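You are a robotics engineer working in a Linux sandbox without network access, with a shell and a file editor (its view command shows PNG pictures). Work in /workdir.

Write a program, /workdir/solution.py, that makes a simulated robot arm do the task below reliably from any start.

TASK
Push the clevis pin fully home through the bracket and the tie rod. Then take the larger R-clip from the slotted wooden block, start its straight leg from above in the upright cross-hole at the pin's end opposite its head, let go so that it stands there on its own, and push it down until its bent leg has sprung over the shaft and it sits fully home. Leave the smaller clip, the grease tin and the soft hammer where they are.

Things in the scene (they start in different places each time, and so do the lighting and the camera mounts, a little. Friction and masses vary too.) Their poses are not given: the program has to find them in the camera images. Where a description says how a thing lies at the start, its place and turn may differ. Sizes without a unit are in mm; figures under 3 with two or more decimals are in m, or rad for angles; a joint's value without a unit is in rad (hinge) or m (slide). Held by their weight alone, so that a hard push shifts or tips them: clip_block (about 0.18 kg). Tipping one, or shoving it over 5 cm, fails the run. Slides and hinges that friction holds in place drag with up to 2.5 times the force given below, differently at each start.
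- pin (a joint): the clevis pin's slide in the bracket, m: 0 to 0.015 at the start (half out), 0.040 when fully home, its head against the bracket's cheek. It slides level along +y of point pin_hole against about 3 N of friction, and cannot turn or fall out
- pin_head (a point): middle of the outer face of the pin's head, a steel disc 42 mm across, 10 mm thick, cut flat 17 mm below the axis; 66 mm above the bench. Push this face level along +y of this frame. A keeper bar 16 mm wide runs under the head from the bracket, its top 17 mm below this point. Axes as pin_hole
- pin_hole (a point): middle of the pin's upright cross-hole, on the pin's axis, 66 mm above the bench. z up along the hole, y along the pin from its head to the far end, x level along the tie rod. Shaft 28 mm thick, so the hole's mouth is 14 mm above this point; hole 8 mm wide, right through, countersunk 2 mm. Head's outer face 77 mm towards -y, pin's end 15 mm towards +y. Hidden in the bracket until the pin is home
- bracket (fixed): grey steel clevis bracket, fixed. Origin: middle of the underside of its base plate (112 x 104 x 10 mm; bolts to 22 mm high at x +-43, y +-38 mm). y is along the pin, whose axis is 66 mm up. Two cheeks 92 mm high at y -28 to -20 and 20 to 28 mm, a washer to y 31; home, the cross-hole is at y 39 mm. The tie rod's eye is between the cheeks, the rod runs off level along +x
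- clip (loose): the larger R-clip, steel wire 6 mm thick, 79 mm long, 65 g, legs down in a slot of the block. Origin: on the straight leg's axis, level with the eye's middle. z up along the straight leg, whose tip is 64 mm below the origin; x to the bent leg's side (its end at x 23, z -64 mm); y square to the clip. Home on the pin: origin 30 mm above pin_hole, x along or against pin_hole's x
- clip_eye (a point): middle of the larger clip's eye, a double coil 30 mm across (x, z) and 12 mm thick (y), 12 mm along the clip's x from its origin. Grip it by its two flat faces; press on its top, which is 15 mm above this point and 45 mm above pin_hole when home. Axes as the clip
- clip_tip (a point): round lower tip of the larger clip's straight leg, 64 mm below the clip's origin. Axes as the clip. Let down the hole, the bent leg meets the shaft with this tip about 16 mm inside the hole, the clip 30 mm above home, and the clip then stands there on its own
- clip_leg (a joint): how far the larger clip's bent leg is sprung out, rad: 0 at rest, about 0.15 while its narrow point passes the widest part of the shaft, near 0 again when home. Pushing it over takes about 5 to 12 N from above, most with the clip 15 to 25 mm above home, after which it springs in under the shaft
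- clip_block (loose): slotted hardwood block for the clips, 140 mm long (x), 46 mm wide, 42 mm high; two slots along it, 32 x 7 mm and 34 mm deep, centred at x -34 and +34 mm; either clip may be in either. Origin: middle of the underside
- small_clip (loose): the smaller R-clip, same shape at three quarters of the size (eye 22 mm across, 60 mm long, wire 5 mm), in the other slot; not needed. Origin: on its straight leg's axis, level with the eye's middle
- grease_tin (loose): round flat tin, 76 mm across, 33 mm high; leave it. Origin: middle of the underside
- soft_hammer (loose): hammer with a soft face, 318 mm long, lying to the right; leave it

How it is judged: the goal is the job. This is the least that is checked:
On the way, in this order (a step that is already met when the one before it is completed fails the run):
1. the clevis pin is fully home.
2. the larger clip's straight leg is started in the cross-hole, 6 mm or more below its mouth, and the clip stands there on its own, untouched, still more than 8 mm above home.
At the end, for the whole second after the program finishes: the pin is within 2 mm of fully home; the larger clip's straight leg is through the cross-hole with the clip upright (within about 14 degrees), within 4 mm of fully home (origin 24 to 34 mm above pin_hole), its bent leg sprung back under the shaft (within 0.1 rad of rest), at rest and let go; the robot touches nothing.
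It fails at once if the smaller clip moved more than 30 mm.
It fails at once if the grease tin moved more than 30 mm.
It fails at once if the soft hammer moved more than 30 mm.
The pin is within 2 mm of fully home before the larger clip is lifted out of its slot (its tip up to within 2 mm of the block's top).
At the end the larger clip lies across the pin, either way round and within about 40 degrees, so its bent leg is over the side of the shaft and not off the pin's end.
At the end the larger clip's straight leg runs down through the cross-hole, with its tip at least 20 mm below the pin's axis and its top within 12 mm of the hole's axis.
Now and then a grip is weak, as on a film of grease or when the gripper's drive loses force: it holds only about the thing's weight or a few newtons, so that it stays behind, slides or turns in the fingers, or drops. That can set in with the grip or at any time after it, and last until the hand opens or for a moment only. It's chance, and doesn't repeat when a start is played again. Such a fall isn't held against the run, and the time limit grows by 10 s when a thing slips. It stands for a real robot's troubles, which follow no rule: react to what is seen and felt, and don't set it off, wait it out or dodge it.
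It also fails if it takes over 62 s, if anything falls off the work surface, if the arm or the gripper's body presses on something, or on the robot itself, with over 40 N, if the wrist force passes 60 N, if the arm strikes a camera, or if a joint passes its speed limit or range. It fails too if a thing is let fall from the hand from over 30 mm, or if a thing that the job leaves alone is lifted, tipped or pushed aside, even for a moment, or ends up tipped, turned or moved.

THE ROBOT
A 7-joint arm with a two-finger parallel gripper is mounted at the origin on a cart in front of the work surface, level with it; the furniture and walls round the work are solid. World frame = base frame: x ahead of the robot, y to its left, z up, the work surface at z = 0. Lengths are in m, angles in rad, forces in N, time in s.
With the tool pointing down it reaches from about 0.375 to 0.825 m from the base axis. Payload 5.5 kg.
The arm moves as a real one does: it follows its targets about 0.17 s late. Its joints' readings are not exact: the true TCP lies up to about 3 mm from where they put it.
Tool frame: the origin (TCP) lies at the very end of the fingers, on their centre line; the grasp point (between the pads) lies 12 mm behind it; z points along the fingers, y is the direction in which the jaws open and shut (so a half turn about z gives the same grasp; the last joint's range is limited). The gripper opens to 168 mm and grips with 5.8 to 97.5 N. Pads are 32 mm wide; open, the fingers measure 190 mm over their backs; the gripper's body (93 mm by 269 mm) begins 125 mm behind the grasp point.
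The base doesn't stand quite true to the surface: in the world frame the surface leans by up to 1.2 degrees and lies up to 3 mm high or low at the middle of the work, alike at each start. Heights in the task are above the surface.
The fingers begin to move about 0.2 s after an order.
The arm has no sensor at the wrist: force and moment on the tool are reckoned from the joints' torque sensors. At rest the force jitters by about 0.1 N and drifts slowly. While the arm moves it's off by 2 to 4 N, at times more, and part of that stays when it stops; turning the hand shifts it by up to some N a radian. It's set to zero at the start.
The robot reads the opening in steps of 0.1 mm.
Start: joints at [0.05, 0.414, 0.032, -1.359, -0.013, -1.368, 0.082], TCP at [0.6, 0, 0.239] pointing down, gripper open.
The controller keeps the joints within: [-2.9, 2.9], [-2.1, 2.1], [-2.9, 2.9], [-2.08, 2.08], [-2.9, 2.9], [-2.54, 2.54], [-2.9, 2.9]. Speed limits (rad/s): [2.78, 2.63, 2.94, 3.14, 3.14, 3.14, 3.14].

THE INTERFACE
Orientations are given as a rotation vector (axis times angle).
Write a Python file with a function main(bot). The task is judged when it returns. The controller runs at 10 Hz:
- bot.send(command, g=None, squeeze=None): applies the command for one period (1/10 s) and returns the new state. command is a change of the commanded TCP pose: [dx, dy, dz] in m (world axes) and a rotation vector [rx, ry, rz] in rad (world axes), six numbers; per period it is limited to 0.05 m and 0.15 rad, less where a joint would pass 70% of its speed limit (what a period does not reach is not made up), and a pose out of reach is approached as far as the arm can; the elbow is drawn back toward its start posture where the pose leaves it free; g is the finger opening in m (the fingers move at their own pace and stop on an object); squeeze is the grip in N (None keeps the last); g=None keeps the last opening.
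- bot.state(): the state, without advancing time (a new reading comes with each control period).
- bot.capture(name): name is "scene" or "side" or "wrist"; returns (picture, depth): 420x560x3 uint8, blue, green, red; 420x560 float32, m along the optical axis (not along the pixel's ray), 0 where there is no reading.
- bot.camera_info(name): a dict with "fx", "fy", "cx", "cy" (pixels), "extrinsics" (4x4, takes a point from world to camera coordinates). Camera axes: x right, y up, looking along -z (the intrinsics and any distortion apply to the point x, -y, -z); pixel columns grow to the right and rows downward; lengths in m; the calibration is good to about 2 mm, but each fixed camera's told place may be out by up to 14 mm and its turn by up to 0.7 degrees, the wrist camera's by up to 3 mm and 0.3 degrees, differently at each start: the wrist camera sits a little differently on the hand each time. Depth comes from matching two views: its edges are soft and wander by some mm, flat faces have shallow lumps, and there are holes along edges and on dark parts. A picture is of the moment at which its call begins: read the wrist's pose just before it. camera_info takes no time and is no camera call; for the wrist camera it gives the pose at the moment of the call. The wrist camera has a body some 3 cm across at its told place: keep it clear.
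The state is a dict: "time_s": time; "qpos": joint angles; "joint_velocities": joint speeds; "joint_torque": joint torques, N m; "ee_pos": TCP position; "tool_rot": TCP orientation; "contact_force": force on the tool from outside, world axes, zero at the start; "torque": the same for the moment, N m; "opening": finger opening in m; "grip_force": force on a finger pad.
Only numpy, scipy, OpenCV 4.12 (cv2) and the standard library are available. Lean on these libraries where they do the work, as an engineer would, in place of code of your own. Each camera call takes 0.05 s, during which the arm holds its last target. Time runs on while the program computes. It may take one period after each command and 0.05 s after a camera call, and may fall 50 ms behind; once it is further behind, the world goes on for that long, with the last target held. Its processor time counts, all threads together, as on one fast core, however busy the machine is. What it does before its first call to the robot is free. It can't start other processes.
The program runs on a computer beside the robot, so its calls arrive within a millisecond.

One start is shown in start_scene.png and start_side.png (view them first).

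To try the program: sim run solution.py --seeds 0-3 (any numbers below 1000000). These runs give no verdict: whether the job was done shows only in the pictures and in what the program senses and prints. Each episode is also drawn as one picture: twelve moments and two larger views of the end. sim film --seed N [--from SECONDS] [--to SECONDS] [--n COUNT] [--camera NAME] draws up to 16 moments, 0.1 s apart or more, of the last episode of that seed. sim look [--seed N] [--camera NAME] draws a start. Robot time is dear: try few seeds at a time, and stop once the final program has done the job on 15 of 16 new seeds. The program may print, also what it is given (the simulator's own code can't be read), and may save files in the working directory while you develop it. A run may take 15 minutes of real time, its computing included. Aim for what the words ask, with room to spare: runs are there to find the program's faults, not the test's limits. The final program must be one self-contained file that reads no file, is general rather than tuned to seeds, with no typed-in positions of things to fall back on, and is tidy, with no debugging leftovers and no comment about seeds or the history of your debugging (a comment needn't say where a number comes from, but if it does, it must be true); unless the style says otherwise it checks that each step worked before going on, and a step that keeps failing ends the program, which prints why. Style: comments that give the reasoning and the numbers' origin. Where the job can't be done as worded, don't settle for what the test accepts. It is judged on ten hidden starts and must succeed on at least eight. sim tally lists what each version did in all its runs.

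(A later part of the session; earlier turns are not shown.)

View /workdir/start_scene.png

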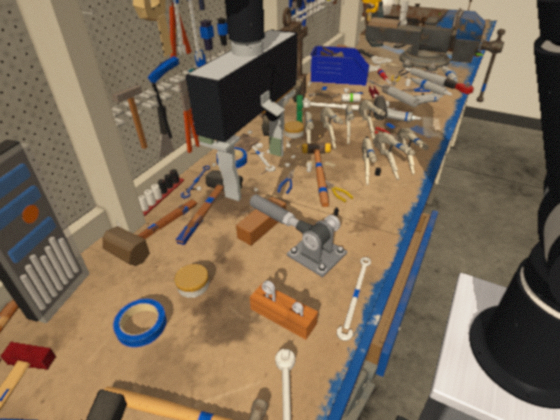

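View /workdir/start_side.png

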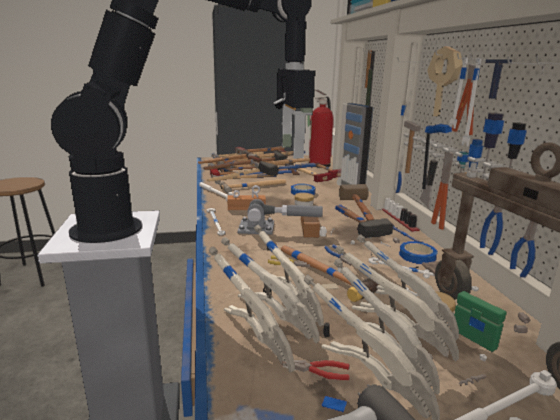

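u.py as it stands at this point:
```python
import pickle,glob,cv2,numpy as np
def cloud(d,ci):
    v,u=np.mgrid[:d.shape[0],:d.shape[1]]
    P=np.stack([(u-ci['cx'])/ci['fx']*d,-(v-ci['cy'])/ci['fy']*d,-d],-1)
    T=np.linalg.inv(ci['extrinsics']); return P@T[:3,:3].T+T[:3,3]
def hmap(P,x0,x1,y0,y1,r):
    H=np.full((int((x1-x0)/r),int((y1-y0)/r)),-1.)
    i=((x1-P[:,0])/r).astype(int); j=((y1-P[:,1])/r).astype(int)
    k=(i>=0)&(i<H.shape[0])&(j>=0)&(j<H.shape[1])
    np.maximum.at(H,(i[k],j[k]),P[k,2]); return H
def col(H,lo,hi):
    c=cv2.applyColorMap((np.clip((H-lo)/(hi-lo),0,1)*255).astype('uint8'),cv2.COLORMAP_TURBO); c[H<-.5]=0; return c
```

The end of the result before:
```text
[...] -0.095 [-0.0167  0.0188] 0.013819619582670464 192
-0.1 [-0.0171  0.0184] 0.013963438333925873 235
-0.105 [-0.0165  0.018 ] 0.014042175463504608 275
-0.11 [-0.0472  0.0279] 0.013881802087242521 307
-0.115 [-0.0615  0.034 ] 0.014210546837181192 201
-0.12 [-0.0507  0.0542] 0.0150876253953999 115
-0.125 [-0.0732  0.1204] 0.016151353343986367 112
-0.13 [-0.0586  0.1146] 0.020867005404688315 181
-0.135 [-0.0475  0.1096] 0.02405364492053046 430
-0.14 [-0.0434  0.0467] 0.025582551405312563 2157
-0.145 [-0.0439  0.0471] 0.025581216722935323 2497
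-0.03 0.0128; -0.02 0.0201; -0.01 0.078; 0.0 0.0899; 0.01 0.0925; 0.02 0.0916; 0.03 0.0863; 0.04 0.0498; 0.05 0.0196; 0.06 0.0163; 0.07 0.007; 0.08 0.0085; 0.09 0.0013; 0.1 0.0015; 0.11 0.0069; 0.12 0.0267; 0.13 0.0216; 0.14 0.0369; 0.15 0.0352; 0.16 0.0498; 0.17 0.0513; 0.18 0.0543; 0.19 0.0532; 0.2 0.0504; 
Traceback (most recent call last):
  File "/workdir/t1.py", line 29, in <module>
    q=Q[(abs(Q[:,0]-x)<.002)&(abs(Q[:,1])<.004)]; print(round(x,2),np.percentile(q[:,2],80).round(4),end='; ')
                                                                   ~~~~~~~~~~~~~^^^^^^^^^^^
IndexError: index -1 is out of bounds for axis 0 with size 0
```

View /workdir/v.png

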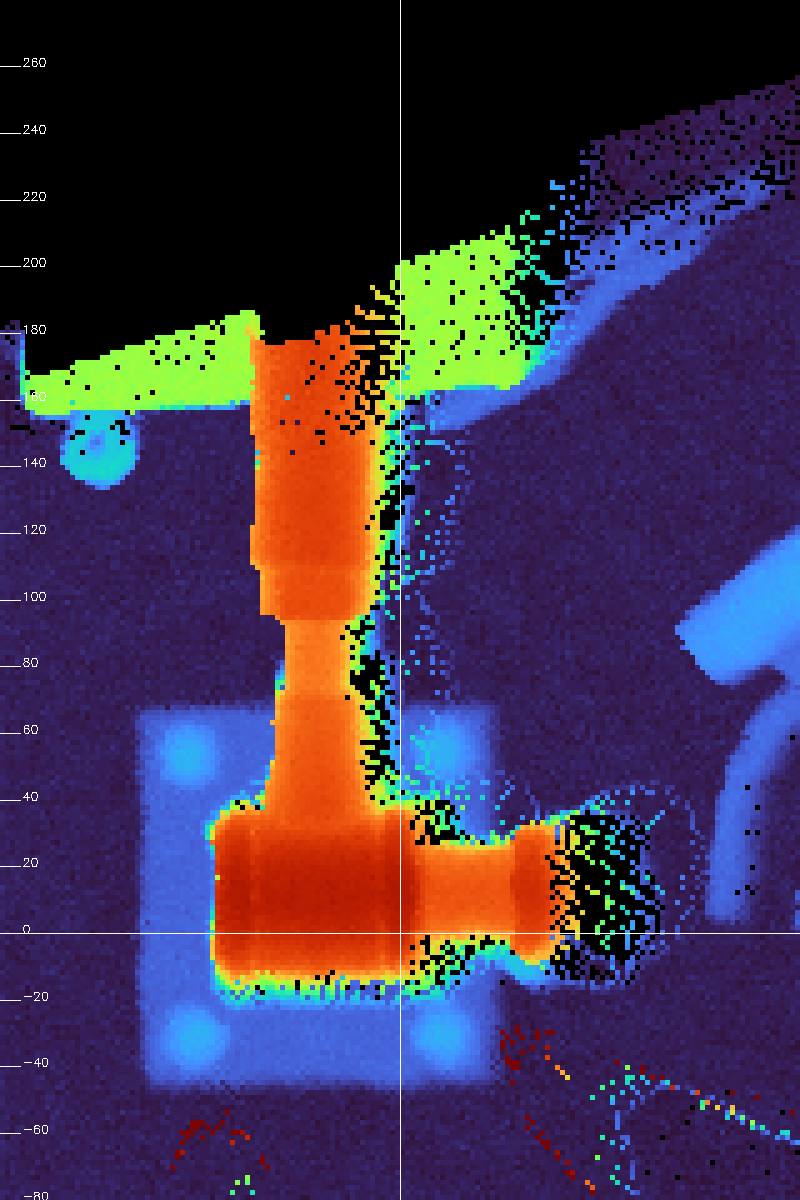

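```bash
cd /workdir; cat > base.py <<'E'
import cv2
import numpy as np
from scipy.optimize import least_squares
from scipy.spatial.transform import Rotation as Rot

MM = 1e-3
UP = np.array([0.0, 0.0, 1.0])
AXIS_Z = 66 * MM
def rz(a): return Rot.from_euler("z", a).as_matrix()
def down(yaw, roll=0.0): return Rot.from_euler("xz", [np.pi + roll, yaw]).as_matrix()
def wrap(a, period=2*np.pi): return (a + period/2) % period - period/2

class Frame:
    def __init__(self, origin, yaw):
        self.origin, self.yaw, self.R = np.array(origin, float), yaw, rz(yaw)
    def at(self, x, y, z): return self.origin + self.R @ [x, y, z]
    def local(self, p): return (p - self.origin) @ self.R

class View:
    def __init__(self, image, depth, info, R0, t0, tcp, tool):
        self.image, self.depth, self.tcp, self.tool = image, depth, tcp, tool
        self.f = np.array([info["fx"], info["fy"]]); self.c = np.array([info["cx"], info["cy"]])
        T = np.linalg.inv(info["extrinsics"])
        self.R = R0.T @ T[:3, :3] @ np.diag([1, -1, -1.0]); self.eye = R0.T @ (T[:3, 3] - t0)
        v, u = np.indices(depth.shape)
        self.xyz = self.eye + self.rays(np.stack([u, v], -1)) * depth[..., None]
        kernel = np.ones((3, 3), np.uint8)
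        filled = np.where(depth > 0, depth, cv2.medianBlur(depth, 3))
        self.smooth = (depth > 0) & (cv2.morphologyEx(filled, cv2.MORPH_GRADIENT, kernel) < 8*MM)
    def rays(self, uv):
        xy = (uv - self.c) / self.f
        return np.concatenate([xy, np.ones_like(xy[..., :1])], -1) @ self.R.T
    def project(self, p):
        q = (p - self.eye) @ self.R
        return q[..., :2] / q[..., 2:] * self.f + self.c
    def points(self):
        p = self.xyz[self.smooth]
        return p[(p - self.tcp) @ self.tool[:, 2] > 5*MM]

class Arm:
    def __init__(self, bot):
        self.bot = bot; self.R0, self.t0 = np.eye(3), np.zeros(3)
        self.state = bot.state(); self.p, self.R = self.tcp, self.tool
    def set_bench(self, R0, t0):
        self.p, self.R = R0.T @ (self.R0 @ self.p + self.t0 - t0), R0.T @ self.R0 @ self.R
        self.R0, self.t0 = R0, t0
    @property
    def tcp(self): return self.R0.T @ (self.state["ee_pos"] - self.t0)
    @property
    def tool(self): return self.R0.T @ Rot.from_rotvec(self.state["tool_rot"]).as_matrix()
    @property
    def force(self): return self.R0.T @ self.state["contact_force"]
    def step(self, p=None, R=None, **grip):
        p = self.p if p is None else np.array(p); R = self.R if R is None else R
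        turn = Rot.from_matrix(R @ self.R.T).as_rotvec()
        self.state = self.bot.send(np.r_[self.R0 @ (p - self.p), self.R0 @ turn], **grip)
        self.p, self.R = p, R
    def wait(self, n, **grip):
        for _ in range(n): self.step(**grip)
    def move(self, p, R=None, speed=0.25, settle=0, **grip):
        p0, R0 = self.p, self.R; R = R0 if R is None else R
        turn = Rot.from_matrix(R @ R0.T).as_rotvec(); d = np.linalg.norm(p - p0)
        n = int(np.ceil(10 * max(d / speed, np.linalg.norm(turn) / 0.8, np.sqrt(6*d/1.5), 0.2)))
        for k in range(1, n + 1):
            s = (k / n) ** 2 * (3 - 2 * k / n)
            self.step(p0 + s * (p - p0), Rot.from_rotvec(s * turn).as_matrix() @ R0, **grip)
        self.wait(settle)
    def look(self, name="wrist"):
        self.state = self.bot.state()
        info = self.bot.camera_info(name); image, depth = self.bot.capture(name)
        return View(image, depth, info, self.R0, self.t0, self.tcp, self.tool)

def fit_bench(points):
    p = points[::5]; A = np.c_[p[:, :2], np.ones(len(p))]; c = np.zeros(3)
    for tol in (15, 6, 3, 2):
        k = np.abs(p[:, 2] - A @ c) < tol * MM
        c = np.linalg.lstsq(A[k], p[k, 2], rcond=None)[0]
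    return Rot.align_vectors([[-c[0], -c[1], 1]], [UP])[0].as_matrix(), c[2] * UP

def bracket_height(x, y):
    def bar(off, r): return np.where(np.abs(off) < r, AXIS_Z + np.sqrt(np.maximum(r*r - off*off, 0)), 0)
    plate = 10*MM * ((np.abs(x) < 56*MM) & (np.abs(y) < 52*MM))
    h = np.maximum.reduce([plate, bar(x, 26*MM) * (np.abs(y) < 30*MM), bar(y, np.where(x < 90*MM, 12*MM, 18*MM)) * (x > 0)])
    return h, (np.abs(x) < 56*MM) & (np.abs(y) < 52*MM) | (x > 0) & (x < 0.13) & (np.abs(y) < 35*MM)

def block_height(x, y):
    h = 42*MM * ((np.abs(x) < 70*MM) & (np.abs(y) < 23*MM))
    h = np.where((np.abs(np.abs(x) - 34*MM) < 12*MM) & (np.abs(y) < 6*MM), 72*MM, h)
    return h, (np.abs(x) < 82*MM) & (np.abs(y) < 35*MM)

def search(points, shape, period):
    cell, half = 4*MM, 34
    p = points[(points[:, 2] > -0.01) & (points[:, 2] < 0.12)]
    lo = p[:, :2].min(0) - half * cell
    ij = np.rint((p[:, :2] - lo) / cell).astype(int)
    H = np.full(ij.max(0) + half + 1, -1, np.float32)
    np.maximum.at(H, tuple(ij.T), p[:, 2])
    seen = (H > -1).astype(np.float32); H *= seen
    gx, gy = (np.indices((2*half + 1,) * 2) - half) * cell
    def corr(a, b): return cv2.matchTemplate(a, b.astype(np.float32), cv2.TM_CCORR)
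    best = (np.inf, None)
    for yaw in np.arange(-period/2, period/2, np.radians(7.5)):
        c, s = np.cos(yaw), np.sin(yaw)
        h, m = shape(c*gx + s*gy, c*gy - s*gx)
        sq = corr(H*H, m) - 2*corr(H, h*m) + corr(seen, h*h*m)
        n = corr(seen, m)
        cost = (sq + (m.sum() - n) * (20*MM)**2) / m.sum()
        cost[n < 0.6 * m.sum()] = np.inf
        i = np.unravel_index(cost.argmin(), cost.shape)
        if cost[i] < best[0]:
            best = cost[i], Frame([*(lo + (np.array(i) + half) * cell), 0], yaw)
    return best[1], np.sqrt(best[0])

def rod_distance(r, along, radius, lo, hi):
    a, b = r - radius, np.maximum(lo - along, along - hi)
    return np.hypot(np.maximum(a, 0), np.maximum(b, 0)) + np.minimum(np.maximum(a, b), 0)

def fit_bracket(points, guess):
    q = guess.local(points)
    near = (q[:, 0] > -0.07) & (q[:, 0] < 0.17) & (np.abs(q[:, 1]) < 0.1) & (q[:, 2] > AXIS_Z) & (q[:, 2] < 0.1)
    p = points[near]; p = p[::max(1, len(p)//1500)]
    def residual(v):
        x, y, z = Frame(v[:3], v[3]).local(p).T / MM
        rp, rr = np.hypot(x, z - 66), np.hypot(y, z - 66)
        return np.minimum.reduce([rod_distance(rp, y, 26, -28, 28), rod_distance(rp, y, 14, -78, 0),
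                                  rod_distance(rr, x, np.interp(x, [26, 60, 62], [15, 12, 10]), 0, 84), rod_distance(rr, x, 18, 98, 250)])
    v = np.r_[guess.origin, guess.yaw]
    for scale in (3, 1):
        fit = least_squares(residual, v, loss="cauchy", f_scale=scale, x_scale=[MM, MM, MM, 0.01], max_nfev=20); v = fit.x
    return Frame(v[:3], v[3]), np.mean(np.abs(fit.fun) < 2)

def fit_block(points, guess):
    for _ in range(2):
        q = guess.local(points)
        top = (np.abs(q[:, 0]) < 82*MM) & (np.abs(q[:, 1]) < 33*MM) & (np.abs(q[:, 2] - 42*MM) < 4*MM)
        c, size, angle = cv2.minAreaRect((points[top, :2] / MM).astype(np.float32))
        yaw = np.radians(angle) + (np.pi/2 if size[0] < size[1] else 0)
        guess = Frame([c[0]*MM, c[1]*MM, np.median(points[top, 2]) - 42*MM], wrap(yaw, np.pi))
    return guess, sorted(size)

def fit_eye(points, block):
    q = block.local(points)
    q = q[(np.abs(q[:, 0]) < 60*MM) & (np.abs(q[:, 1]) < 15*MM) & (q[:, 2] > 76*MM) & (q[:, 2] < 0.1)]
    q = q[np.abs(q[:, 0] - np.median(q[:, 0])) < 18*MM]
    fit = least_squares(lambda c: np.hypot(q[:, 0]/MM - c[0], q[:, 2]/MM - c[1]) - 14.3, [np.median(q[:, 0])/MM, 72], loss="soft_l1")
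    return np.array([fit.x[0]*MM, q[:, 1].mean(), fit.x[1]*MM]), len(q)
E
cat > t2.py <<'E'
from base import *
import pickle,time
o=pickle.load(open('d/a.pkl','rb'))
def V(k,R0=np.eye(3),t0=np.zeros(3)):
    im,d,ci,s=o[k]; return View(im,d,ci,R0,t0,R0.T@(s['ee_pos']-t0),R0.T@Rot.from_rotvec(s['tool_rot']).as_matrix())
t=time.time();R0,t0=fit_bench(V(0).points()); P=V(0,R0,t0).points()
b,c=search(P,bracket_height,2*np.pi); print(b.origin,b.yaw,c,time.time()-t)
for k in (0,1,2):
    b,c=fit_bracket(V(k,R0,t0).points(),b); print(b.origin,b.yaw,c,time.time()-t)
b,c=search(P,block_height,np.pi); print(b.origin,b.yaw,c,time.time()-t)
for k in (0,3,4):
    P=V(k,R0,t0).points(); b,c=fit_block(P,b); e,n=fit_eye(P,b);print(b.origin,b.yaw,c,e,n,b.at(*e))
E
python3 t2.py
```

```text
[ 0.52684287 -0.16795026  0.        ] -0.2617993877991527 0.018863544242298906 0.4261460304260254
[ 0.52584523 -0.16721074 -0.00108062] -0.28829371473552745 0.8606403013182674 0.5421872138977051
[ 0.52466155 -0.16811221 -0.0008733 ] -0.28519404694654066 0.8263933376040999 0.5954461097717285
[ 0.52473581 -0.16831878 -0.00090563] -0.2854722914840931 0.8105867346938775 0.6492998600006104
[0.52284287 0.14404974 0.        ] 0.26179938779915046 0.01383800166433551 0.7620627880096436
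[ 5.24882202e-01  1.45053192e-01 -4.68162160e-04] 0.2507612675158004 [46.11843490600586, 135.8665313720703] [ 0.03565734 -0.00017847  0.07161453] 98 [0.5594686  0.15372837 0.07114636]
[ 0.52369788  0.14634167 -0.00125904] 0.22765699683406115 [43.338802337646484, 137.06747436523438] [3.70247570e-02 3.92851943e-06 7.16120901e-02] 280 [0.55976643 0.15470183 0.07035305]
[ 0.52391577  0.14554977 -0.00113367] 0.25133662682455515 [46.3702507019043, 137.50535583496094] [ 3.59717186e-02 -6.68547500e-05  7.15113411e-02] 386 [0.55877392 0.15443114 0.07037767]
```

```bash
cd /workdir; cat > rec.py <<'E'

_main = main
def main(bot):
    import pickle, time, traceback
    class Rec:
        caps=[]; log=[]; last={}
        def state(s): return bot.state()
        def send(s,c,**k):
            r=bot.send(c,**k); s.log.append((np.array(c),k,r)); return r
        def camera_info(s,n): s.last[n]=bot.camera_info(n); return s.last[n]
        def capture(s,n):
            st=bot.state(); r=bot.capture(n); s.caps.append((r[0],r[1],s.last[n],st)); return r
    r=Rec()
    try: _main(r)
    except Exception: print(traceback.format_exc())
    name='d/r%d.pkl'%(time.time()*1000%1e9); print(name)
    pickle.dump((r.caps,r.log),open(name,'wb'))
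E
cat > ex.py <<'E'
def main(bot):
    np.set_printoptions(precision=1,suppress=True)
    arm=Arm(bot)
    arm.move(np.array([.44,.02,.28]),settle=3)
    arm.set_bench(*fit_bench(arm.look().points()))
    P=arm.look().points()
    br,c=search(P,bracket_height,2*np.pi); br,f=fit_bracket(P,br)
    bl,c2=search(P,block_height,np.pi); bl,_=fit_block(P,bl); eye,n=fit_eye(P,bl)
    print(br.origin*1e3,np.degrees(br.yaw),c,f,bl.origin*1e3,np.degrees(bl.yaw),c2,eye*1e3)
    arm.move(br.at(-.0,-.1,.14),down(br.yaw),settle=2,g=0,squeeze=40)
    arm.look()
    arm.move(br.at(0,-.1,.062),speed=.15,settle=3)
    f0=arm.force
    for i in range(60):
        y=br.local(arm.p)[1]
        arm.step(arm.p+br.R[:,1]*(.003 if y<-.056 else .001))
        F=(arm.force-f0)@br.R
        if y>-.062: print('push',br.local(arm.p)*1e3,br.local(arm.tcp)*1e3,F)
        if F[1]<-15: break
    arm.move(br.at(0,-.06,.062));print((arm.force-f0)@br.R)
    arm.move(br.at(0,-.06,.13))
    arm.move(br.at(-.04,.05,.125),settle=3,g=.06)
    v=arm.look(); br,f=fit_bracket(v.points(),br); print(br.origin*1e3,np.degrees(br.yaw),f)
    e=bl.at(*eye)
    arm.move(bl.at(eye[0]-.04,-.17,.135),down(bl.yaw,.35),settle=3)
    arm.look()
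    arm.move(bl.at(eye[0]-.03,0,.11),down(bl.yaw),settle=4,g=.04)
    P=arm.look().points(); bl,_=fit_block(P,bl); eye,n=fit_eye(P,bl); print(bl.origin*1e3,np.degrees(bl.yaw),eye*1e3)
    arm.move(bl.at(eye[0],eye[1],.1),down(bl.yaw))
    arm.move(bl.at(eye[0],eye[1],eye[2]-.012),speed=.1,settle=3)
    arm.look()
    for i in range(8):
        arm.step(g=0,squeeze=40); print(arm.state['opening'],arm.state['grip_force'],arm.force)
    arm.look()
    arm.move(arm.p+UP*.09,speed=.12,settle=3)
    arm.look(); arm.look('scene')
    arm.move(br.at(-.03,.039,.15),down(br.yaw),settle=4)
    arm.look(); arm.look('scene');print(arm.state['opening'],arm.state['grip_force'],arm.force)
E
cat base.py ex.py rec.py > dev.py; sim run dev.py --seeds 0-2
```

```text
seed 0: ran (18.22 s, 1.32 s of it while the program computed)
  peaks (forces smoothed over 0.04 s; joint_speed as a share of its limit): {'wrist_N': 25.04, 'joint_speed': 0.36}
  printed:
    [ 526.3 -166.5   -1. ] -16.880291080921637 0.019450139498410898 0.8366963866729236 [523.8 146.6  -0.3] 13.411115646362308 0.013228355872679091 [36.1 -1.4 71.2]
    push [  0. -58.  62.] [  0.2 -62.7  62.5] [-0.9 -3.6 -1.2]
    push [  0. -55.  62.] [  0.2 -59.7  62.5] [-1.1 -3.9 -2. ]
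    push [ -0. -54.  62.] [  0.2 -56.7  62.5] [-1.2 -2.5 -1.8]
    push [ -0. -53.  62.] [  0.1 -54.5  62.4] [-1.8 -2.9 -3.1]
    push [ -0. -52.  62.] [  0.1 -53.4  62.5] [-2.7 -2.5 -3.1]
    push [ -0. -51.  62.] [  0.1 -52.7  62.5] [-2.6 -3.2 -2.3]
    push [ -0. -50.  62.] [  0.1 -51.7  62.5] [-2.9 -3.4 -2.9]
    push [ -0. -49.  62.] [  0.1 -50.9  62.5] [-2.8 -7.1 -3.4]
    push [ -0. -48.  62.] [  0.1 -50.9  62.5] [ -2.1 -10.3  -5.3]
    push [ -0. -47.  62.] [  0.1 -50.8  62.5] [ -1.6 -14.8  -7.1]
    push [ -0. -46.  62.] [  0.1 -50.8  62.6] [ -0.6 -19.4  -9. ]
    [ 1.2  2.2 -1. ]
    [ 524.9 -167.7   -1. ] -16.47311781538074 0.8009506833036245
    [524.2 146.9  -1.3] 13.174711227416998 [36.2 -1.5 71.7]
    0.04002 0.0 [-1.  -0.5  0.2]
    0.04002 0.0 [-1.5 -0.5  0.5]
    0.026535 0.0 [-2.2 -0.1  0.3]
    0.011745 39.998544179834425 [-2.5 -0.5  0.4]
    0.011745 39.99906632700004 [-1.8 -0.9 -0.3]
    0.011745 39.998889989219606 [-1.4 -0.9 -0.9]
    0.011745 40.0005300657358 [-1.8 -0.5 -0.6]
    0.011745 39.99993001576513 [-2.3 -0.3 -0.6]
    0.01189 15.77104167023208 [ 0.8  0.  -1.4]
    d/r218430875.pkl
seed 1: ran (17.57 s, 0.97 s of it while the program computed)
  peaks (forces smoothed over 0.04 s; joint_speed as a share of its limit): {'wrist_N': 21.23, 'joint_speed': 0.4}
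  printed:
    [ 537.1 -120.1   -0.3] -9.813074335304888 0.019013770462643503 0.8331589958158996 [567.3 199.1  -0.1] -9.118164062499996 0.013391817705273009 [33.6 -0.9 71.6]
    push [  0. -58.  62.] [  0.2 -63.7  62.6] [-1.5 -5.1 -1. ]
    push [  0. -55.  62.] [  0.2 -60.7  62.6] [ 0.5 -5.1 -1. ]
    push [  0. -54.  62.] [  0.2 -57.7  62.5] [-1.  -5.6 -1.5]
    push [  0. -53.  62.] [  0.2 -55.4  62.6] [-1.8 -4.7 -1.8]
    push [  0. -52.  62.] [  0.2 -54.1  62.6] [-1.7 -5.1 -1.8]
    push [  0. -51.  62.] [  0.2 -53.1  62.5] [-1.3 -4.9 -1.4]
    push [  0. -50.  62.] [  0.2 -52.2  62.6] [-0.1 -4.3 -1.4]
    push [  0. -49.  62.] [  0.2 -51.3  62.6] [-0.1 -8.6 -1.2]
    push [  0. -48.  62.] [  0.2 -51.3  62.6] [  0.5 -11.6  -3.2]
    push [  0. -47.  62.] [  0.2 -51.3  62.6] [  1.  -15.3  -5.3]
    [0.  1.6 0.2]
    [ 536.4 -119.6    0.4] -9.80908408026113 0.7998822836962919
    [568.1 200.3   0.9] -9.070640563964844 [33.4 -1.1 72. ]
    0.04002 0.0 [-0.5  0.8  2.1]
    0.04002 0.0 [-0.7  0.7  2.2]
    0.026535 0.0 [-0.7  0.7  1.9]
    0.011745 40.41679280657263 [-0.4  1.2  1.8]
    0.011745 40.38023563236493 [-0.4  0.5  1.7]
    0.011745 40.3809360210289 [-0.2  0.6  1.4]
    0.011745 40.379568861899315 [-0.4  0.6  1.3]
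    0.011745 40.38071956318163 [-0.1  0.9  1.2]
    0.011745 40.38111725971248 [-1.1  0.6  0.1]
    d/r218428798.pkl
seed 2: ran (19.41 s, 1.11 s of it while the program computed)
  peaks (forces smoothed over 0.04 s; joint_speed as a share of its limit): {'wrist_N': 20.41, 'joint_speed': 0.37}
  printed:
    [ 395.5 -214.9   -0.8] -14.40828337915854 0.021807632957883544 0.88558352402746 [634.  209.6  -0.2] -15.414779663085907 0.01326483101637316 [32.8 -0.8 71.5]
    push [ -0. -58.  62.] [  0.2 -63.8  62.6] [-0.7 -7.8 -2.8]
    push [ -0. -55.  62.] [  0.1 -60.8  62.6] [-2.6 -8.6 -3.2]
    push [ -0. -54.  62.] [  0.1 -57.9  62.6] [-2.4 -7.7 -2.7]
    push [ -0. -53.  62.] [  0.1 -55.6  62.6] [-1.4 -7.4 -3.6]
    push [ -0. -52.  62.] [  0.1 -54.4  62.6] [-0.5 -7.3 -3.1]
    push [ -0. -51.  62.] [  0.1 -53.5  62.6] [-1.1 -7.  -2.1]
    push [ -0. -50.  62.] [  0.  -52.6  62.6] [-1.4 -7.4 -1.4]
    push [ -0. -49.  62.] [  0.1 -51.6  62.6] [-2.1 -7.9 -1.5]
    push [ -0. -48.  62.] [  0.  -50.6  62.6] [-3.2 -7.2 -1.1]
    push [ -0. -47.  62.] [  0.  -49.6  62.6] [-2.9 -7.6 -0.8]
    push [ -0. -46.  62.] [  0.  -48.7  62.6] [ -3.5 -11.1  -2. ]
    push [ -0. -45.  62.] [  0.  -48.7  62.7] [ -3.9 -16.2  -5.3]
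    [-1.8  1.6 -1.5]
    [ 393.8 -214.5   -1.5] -14.102638000111634 0.8050541516245487
    [633.6 212.9   0.2] -15.666893005371113 [34.5 -0.9 71.8]
    0.04002 0.0 [ 0.3 -0.6 -0.5]
    0.04002 0.0 [ 0.7 -1.1 -0.4]
    0.026535 0.0 [ 0.8 -0.9 -0.6]
    0.011745 40.01957147527719 [ 0.5 -1.5 -0.2]
    0.011745 40.02061550854705 [ 0.9 -0.9 -0. ]
    0.011745 40.01987582305446 [ 1.1 -0.7 -0.3]
    0.011745 40.02042351930868 [ 0.9 -0.5 -0.2]
    0.011745 40.017018679354805 [ 1.3 -0.1  0. ]
    0.011745 40.022517148026964 [-0.1 -0.3 -0.3]
    d/r218429966.pkl
seed 0 drawn, picture: /workdir/pics/film_5_0.png
seed 1 drawn, picture: /workdir/pics/film_5_1.png
seed 2 drawn, picture: /workdir/pics/film_5_2.png
3 run
```

```bash
cd /workdir; cat > t3.py <<'E'
from u import *
fs=['d/r218430875.pkl','d/r218428798.pkl','d/r218429966.pkl']
def crop(im,u,v,w,s): return cv2.resize(cv2.convertScaleAbs(im[v-w:v+w,u-w:u+w],alpha=1.5),(s,s),interpolation=cv2.INTER_CUBIC)
rows=[];rows2=[]
for f in fs:
    C,L=pickle.load(open(f,'rb'))
    rows.append(np.hstack([C[3][0],C[4][0],C[9][0]]))
    def dd(k):
        d=C[k][1].copy(); d[d==0]=-1; return (col(d,.22,.34)/1.5).astype('uint8')
    rows2.append(np.hstack([crop(C[7][0],250,215,40,380),crop(C[8][0],250,215,40,380),crop(dd(8),250,215,40,380),crop(C[10][0],250,200,50,380),crop(dd(10),250,200,50,380)]))
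cv2.imwrite('v.png',np.vstack(rows));cv2.imwrite('v2.png',np.vstack(rows2))
E
python3 t3.py
```

View /workdir/v.png

View /workdir/v2.png

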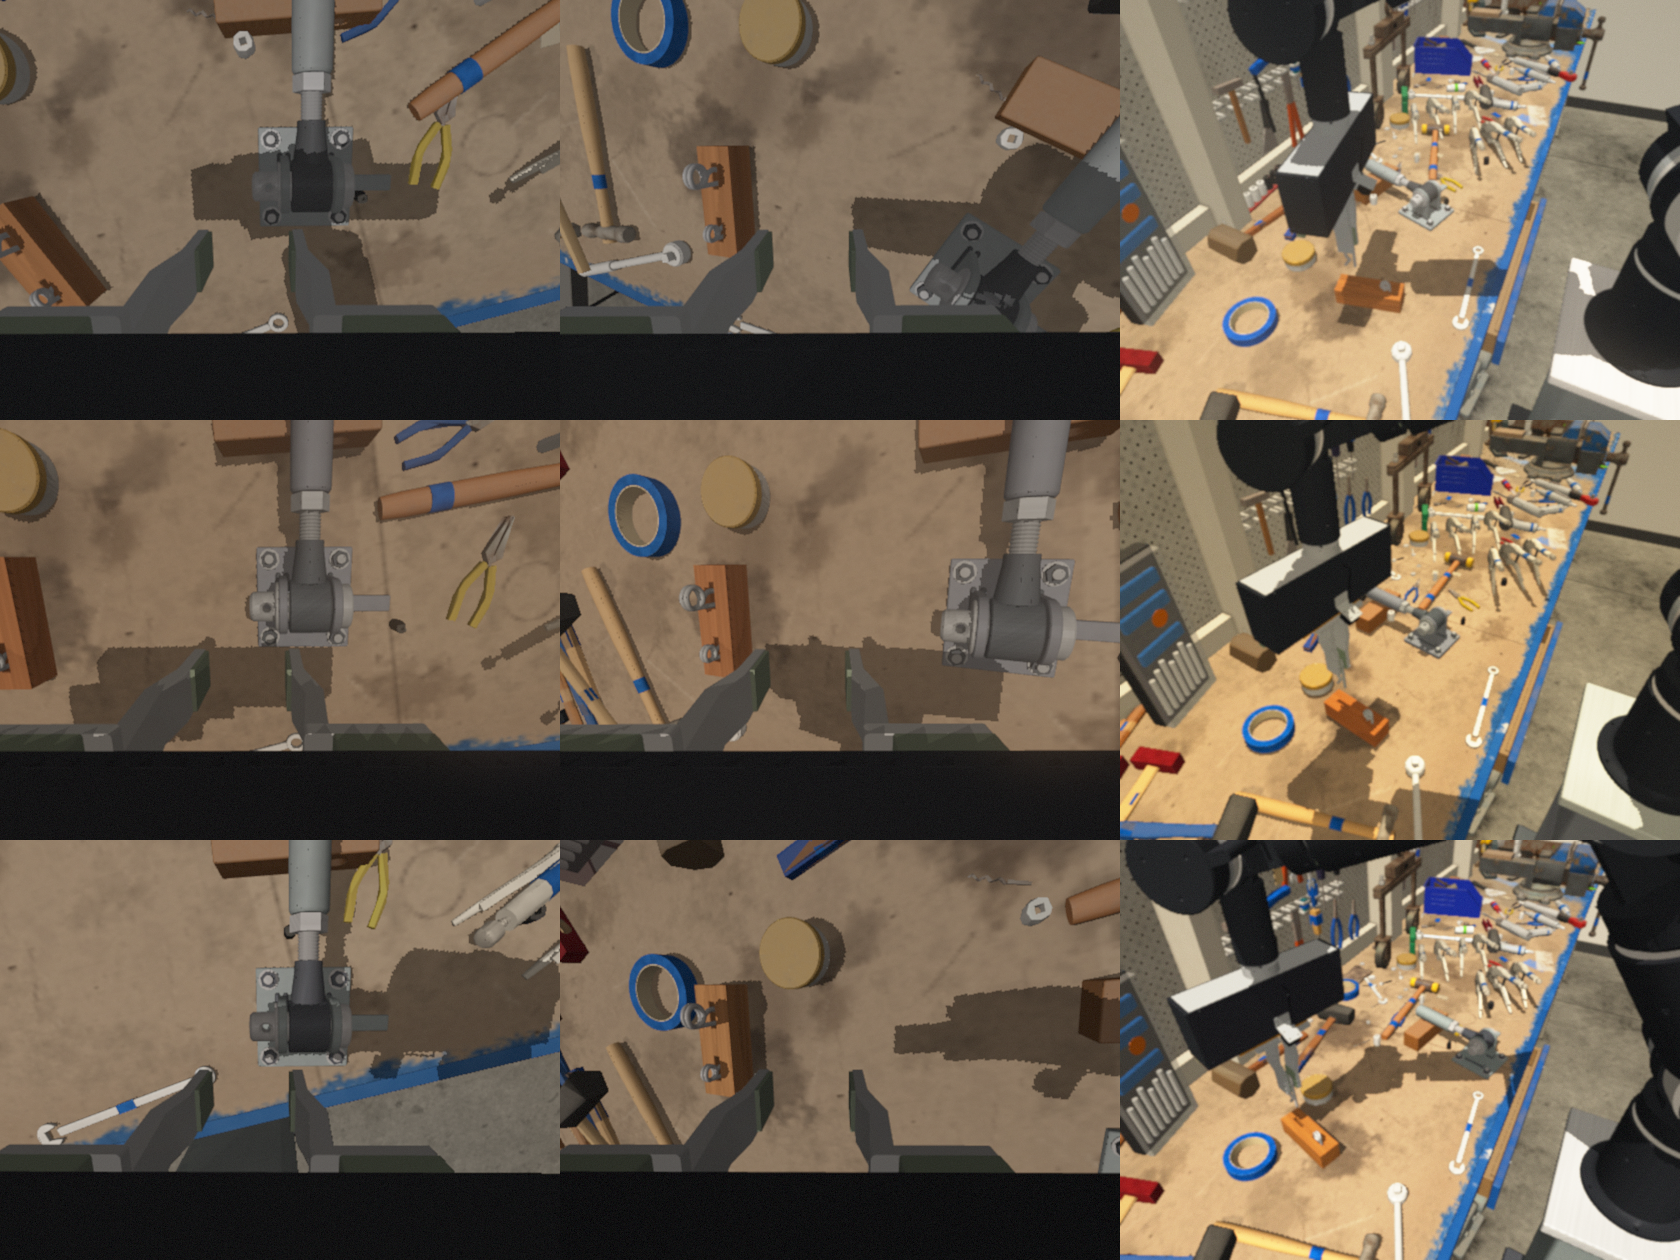

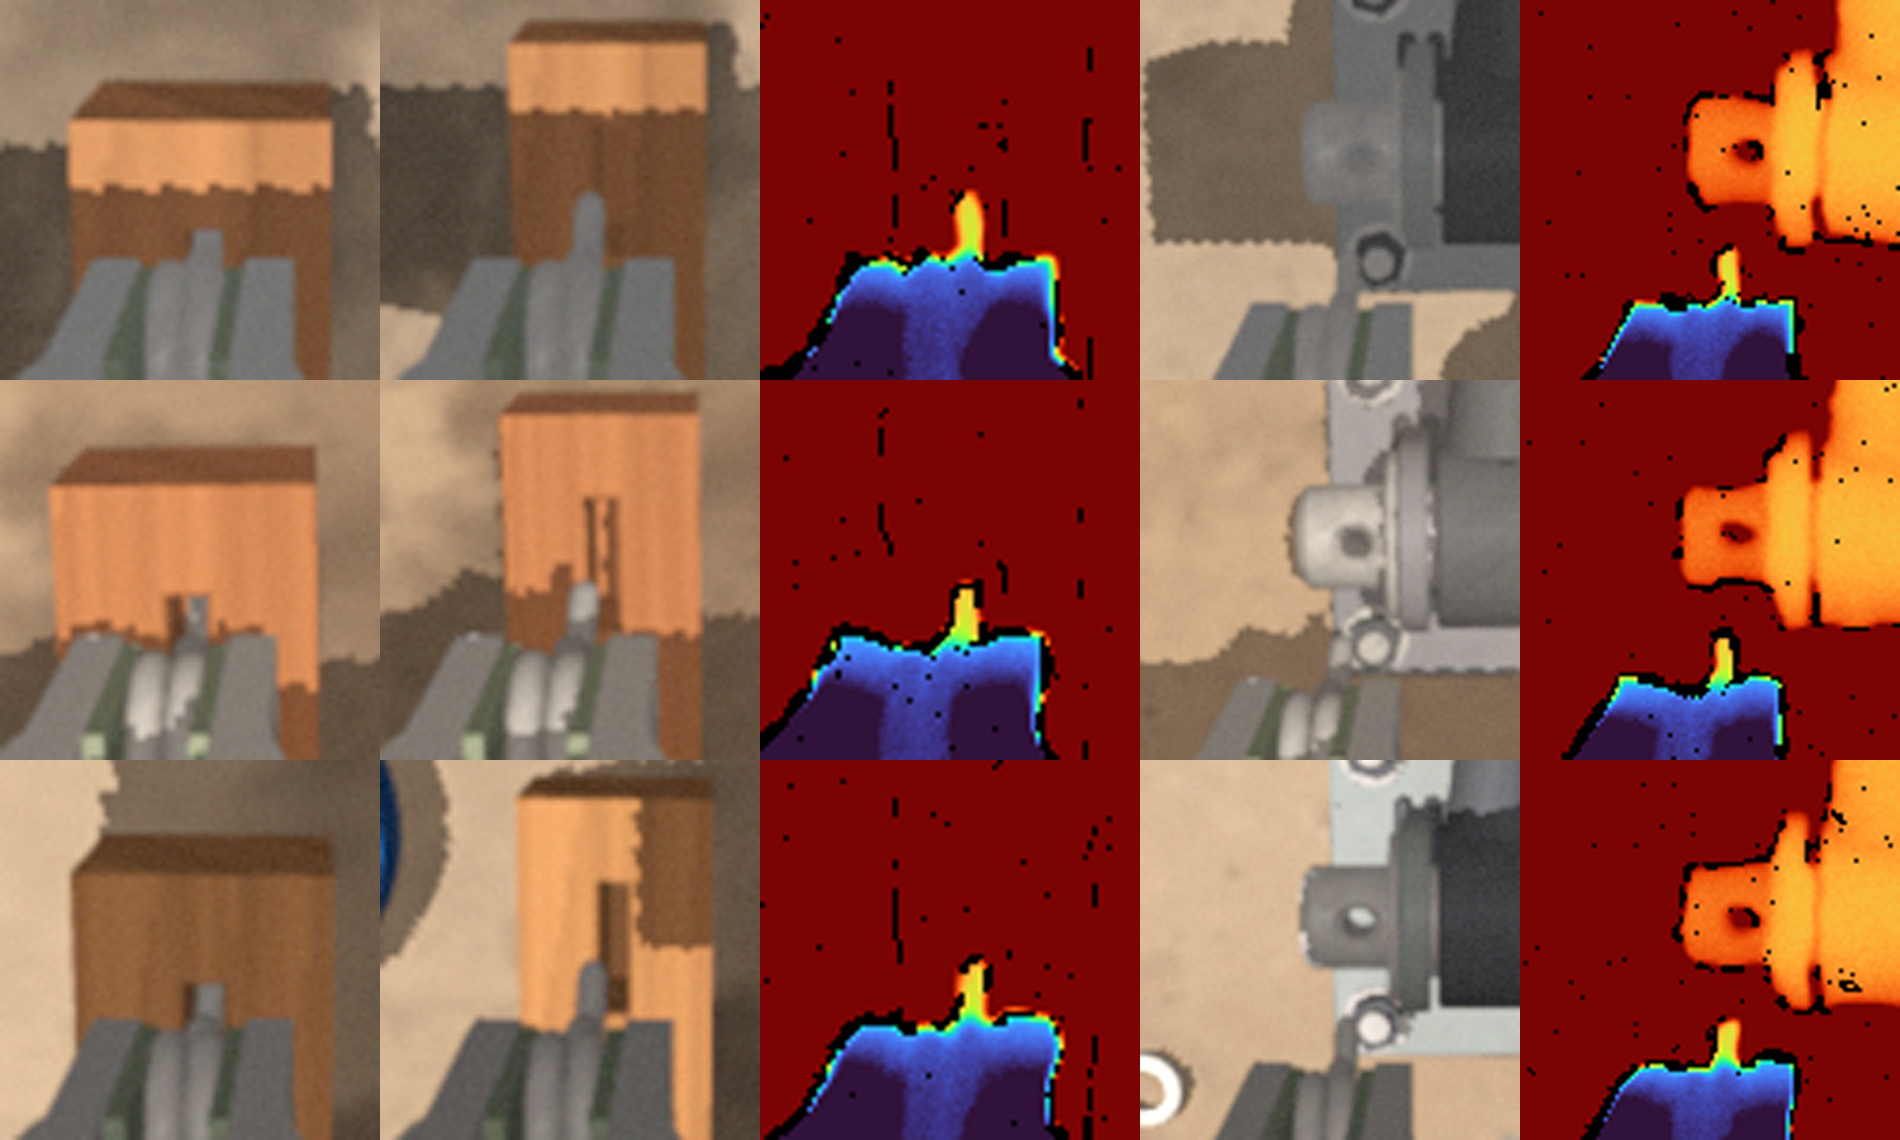

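```bash
cd /workdir; cat > t3.py <<'E'
from u import *
from base import *
fs=['d/r218430875.pkl','d/r218428798.pkl','d/r218429966.pkl']
def load(f):
    C,L=pickle.load(open(f,'rb'))
    def V(k,R0=np.eye(3),t0=np.zeros(3)):
        im,d,ci,s=C[k]; return View(im,d,ci,R0,t0,R0.T@(s['ee_pos']-t0),R0.T@Rot.from_rotvec(s['tool_rot']).as_matrix())
    R0,t0=fit_bench(V(0).points()); return [V(k,R0,t0) for k in range(len(C))],L
if __name__=='__main__':
  rows=[]
  for f in fs:
    V,L=load(f); P=V[1].points()
    bl,_=search(P,block_height,np.pi); P=V[5].points(); bl,_=fit_block(P,bl); eye,_=fit_eye(P,bl)
    zz,xx=np.mgrid[95:25:-.125,-60:60:.125]*MM
    p=bl.origin+np.stack([xx,0*xx+eye[1],zz],-1)@bl.R.T
    uv=V[4].project(p).astype(np.float32)
    a=cv2.remap(V[4].image,uv[...,0],uv[...,1],cv2.INTER_CUBIC)
    d=cv2.remap(bl.local(V[4].xyz)[...,1].astype(np.float32),uv[...,0],uv[...,1],cv2.INTER_NEAREST)
    a=cv2.convertScaleAbs(a,alpha=1.5); cv2.circle(a,(int((eye[0]/MM+60)*8),int((95-eye[2]/MM)*8)),120,(0,255,0))
    rows.append(np.hstack([a,col(d,-.015,.03)]))
  cv2.imwrite('v.png',np.vstack(rows))
  V,L=load(fs[0])
  print([(round(s['time_s'],1),round(s['grip_force'],1),s['opening']) for c,k,s in L[-45:]])
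E
python3 t3.py
```

View /workdir/v.png

```text
[(12.2, 0.0, 0.04002), (12.3, 0.0, 0.04002), (12.4, 0.0, 0.04002), (12.5, 0.0, 0.04002), (12.6, 0.0, 0.04002), (12.7, 0.0, 0.04002), (12.8, 0.0, 0.04002), (12.9, 0.0, 0.04002), (13.0, 0.0, 0.04002), (13.1, 0.0, 0.04002), (13.3, 0.0, 0.04002), (13.4, 0.0, 0.04002), (13.5, 0.0, 0.026535), (13.6, 40.0, 0.011745), (13.7, 40.0, 0.011745), (13.8, 40.0, 0.011745), (13.9, 40.0, 0.011745), (14.0, 40.0, 0.011745), (14.1, 40.0, 0.011745), (14.2, 40.0, 0.011745), (14.3, 40.0, 0.011745), (14.4, 40.0, 0.011745), (14.5, 40.0, 0.011745), (14.6, 40.0, 0.011745), (14.7, 40.0, 0.011745), (14.8, 40.0, 0.011745), (14.9, 40.0, 0.011745), (15.0, 40.0, 0.011745), (15.1, 40.0, 0.011745), (15.3, 40.0, 0.011745), (15.4, 40.0, 0.011745), (15.5, 16.2, 0.01189), (15.6, 15.8, 0.01189), (15.7, 15.8, 0.01189), (15.8, 15.8, 0.01189), (15.9, 15.8, 0.01189), (16.0, 15.8, 0.01189), (16.1, 15.8, 0.01189), (16.2, 15.8, 0.01189), (16.3, 15.8, 0.01189), (16.4, 15.8, 0.01189), (16.5, 15.8, 0.01189), (16.6, 15.8, 0.01189), (16.7, 15.8, 0.01189), (16.8, 15.8, 0.01189)]
```

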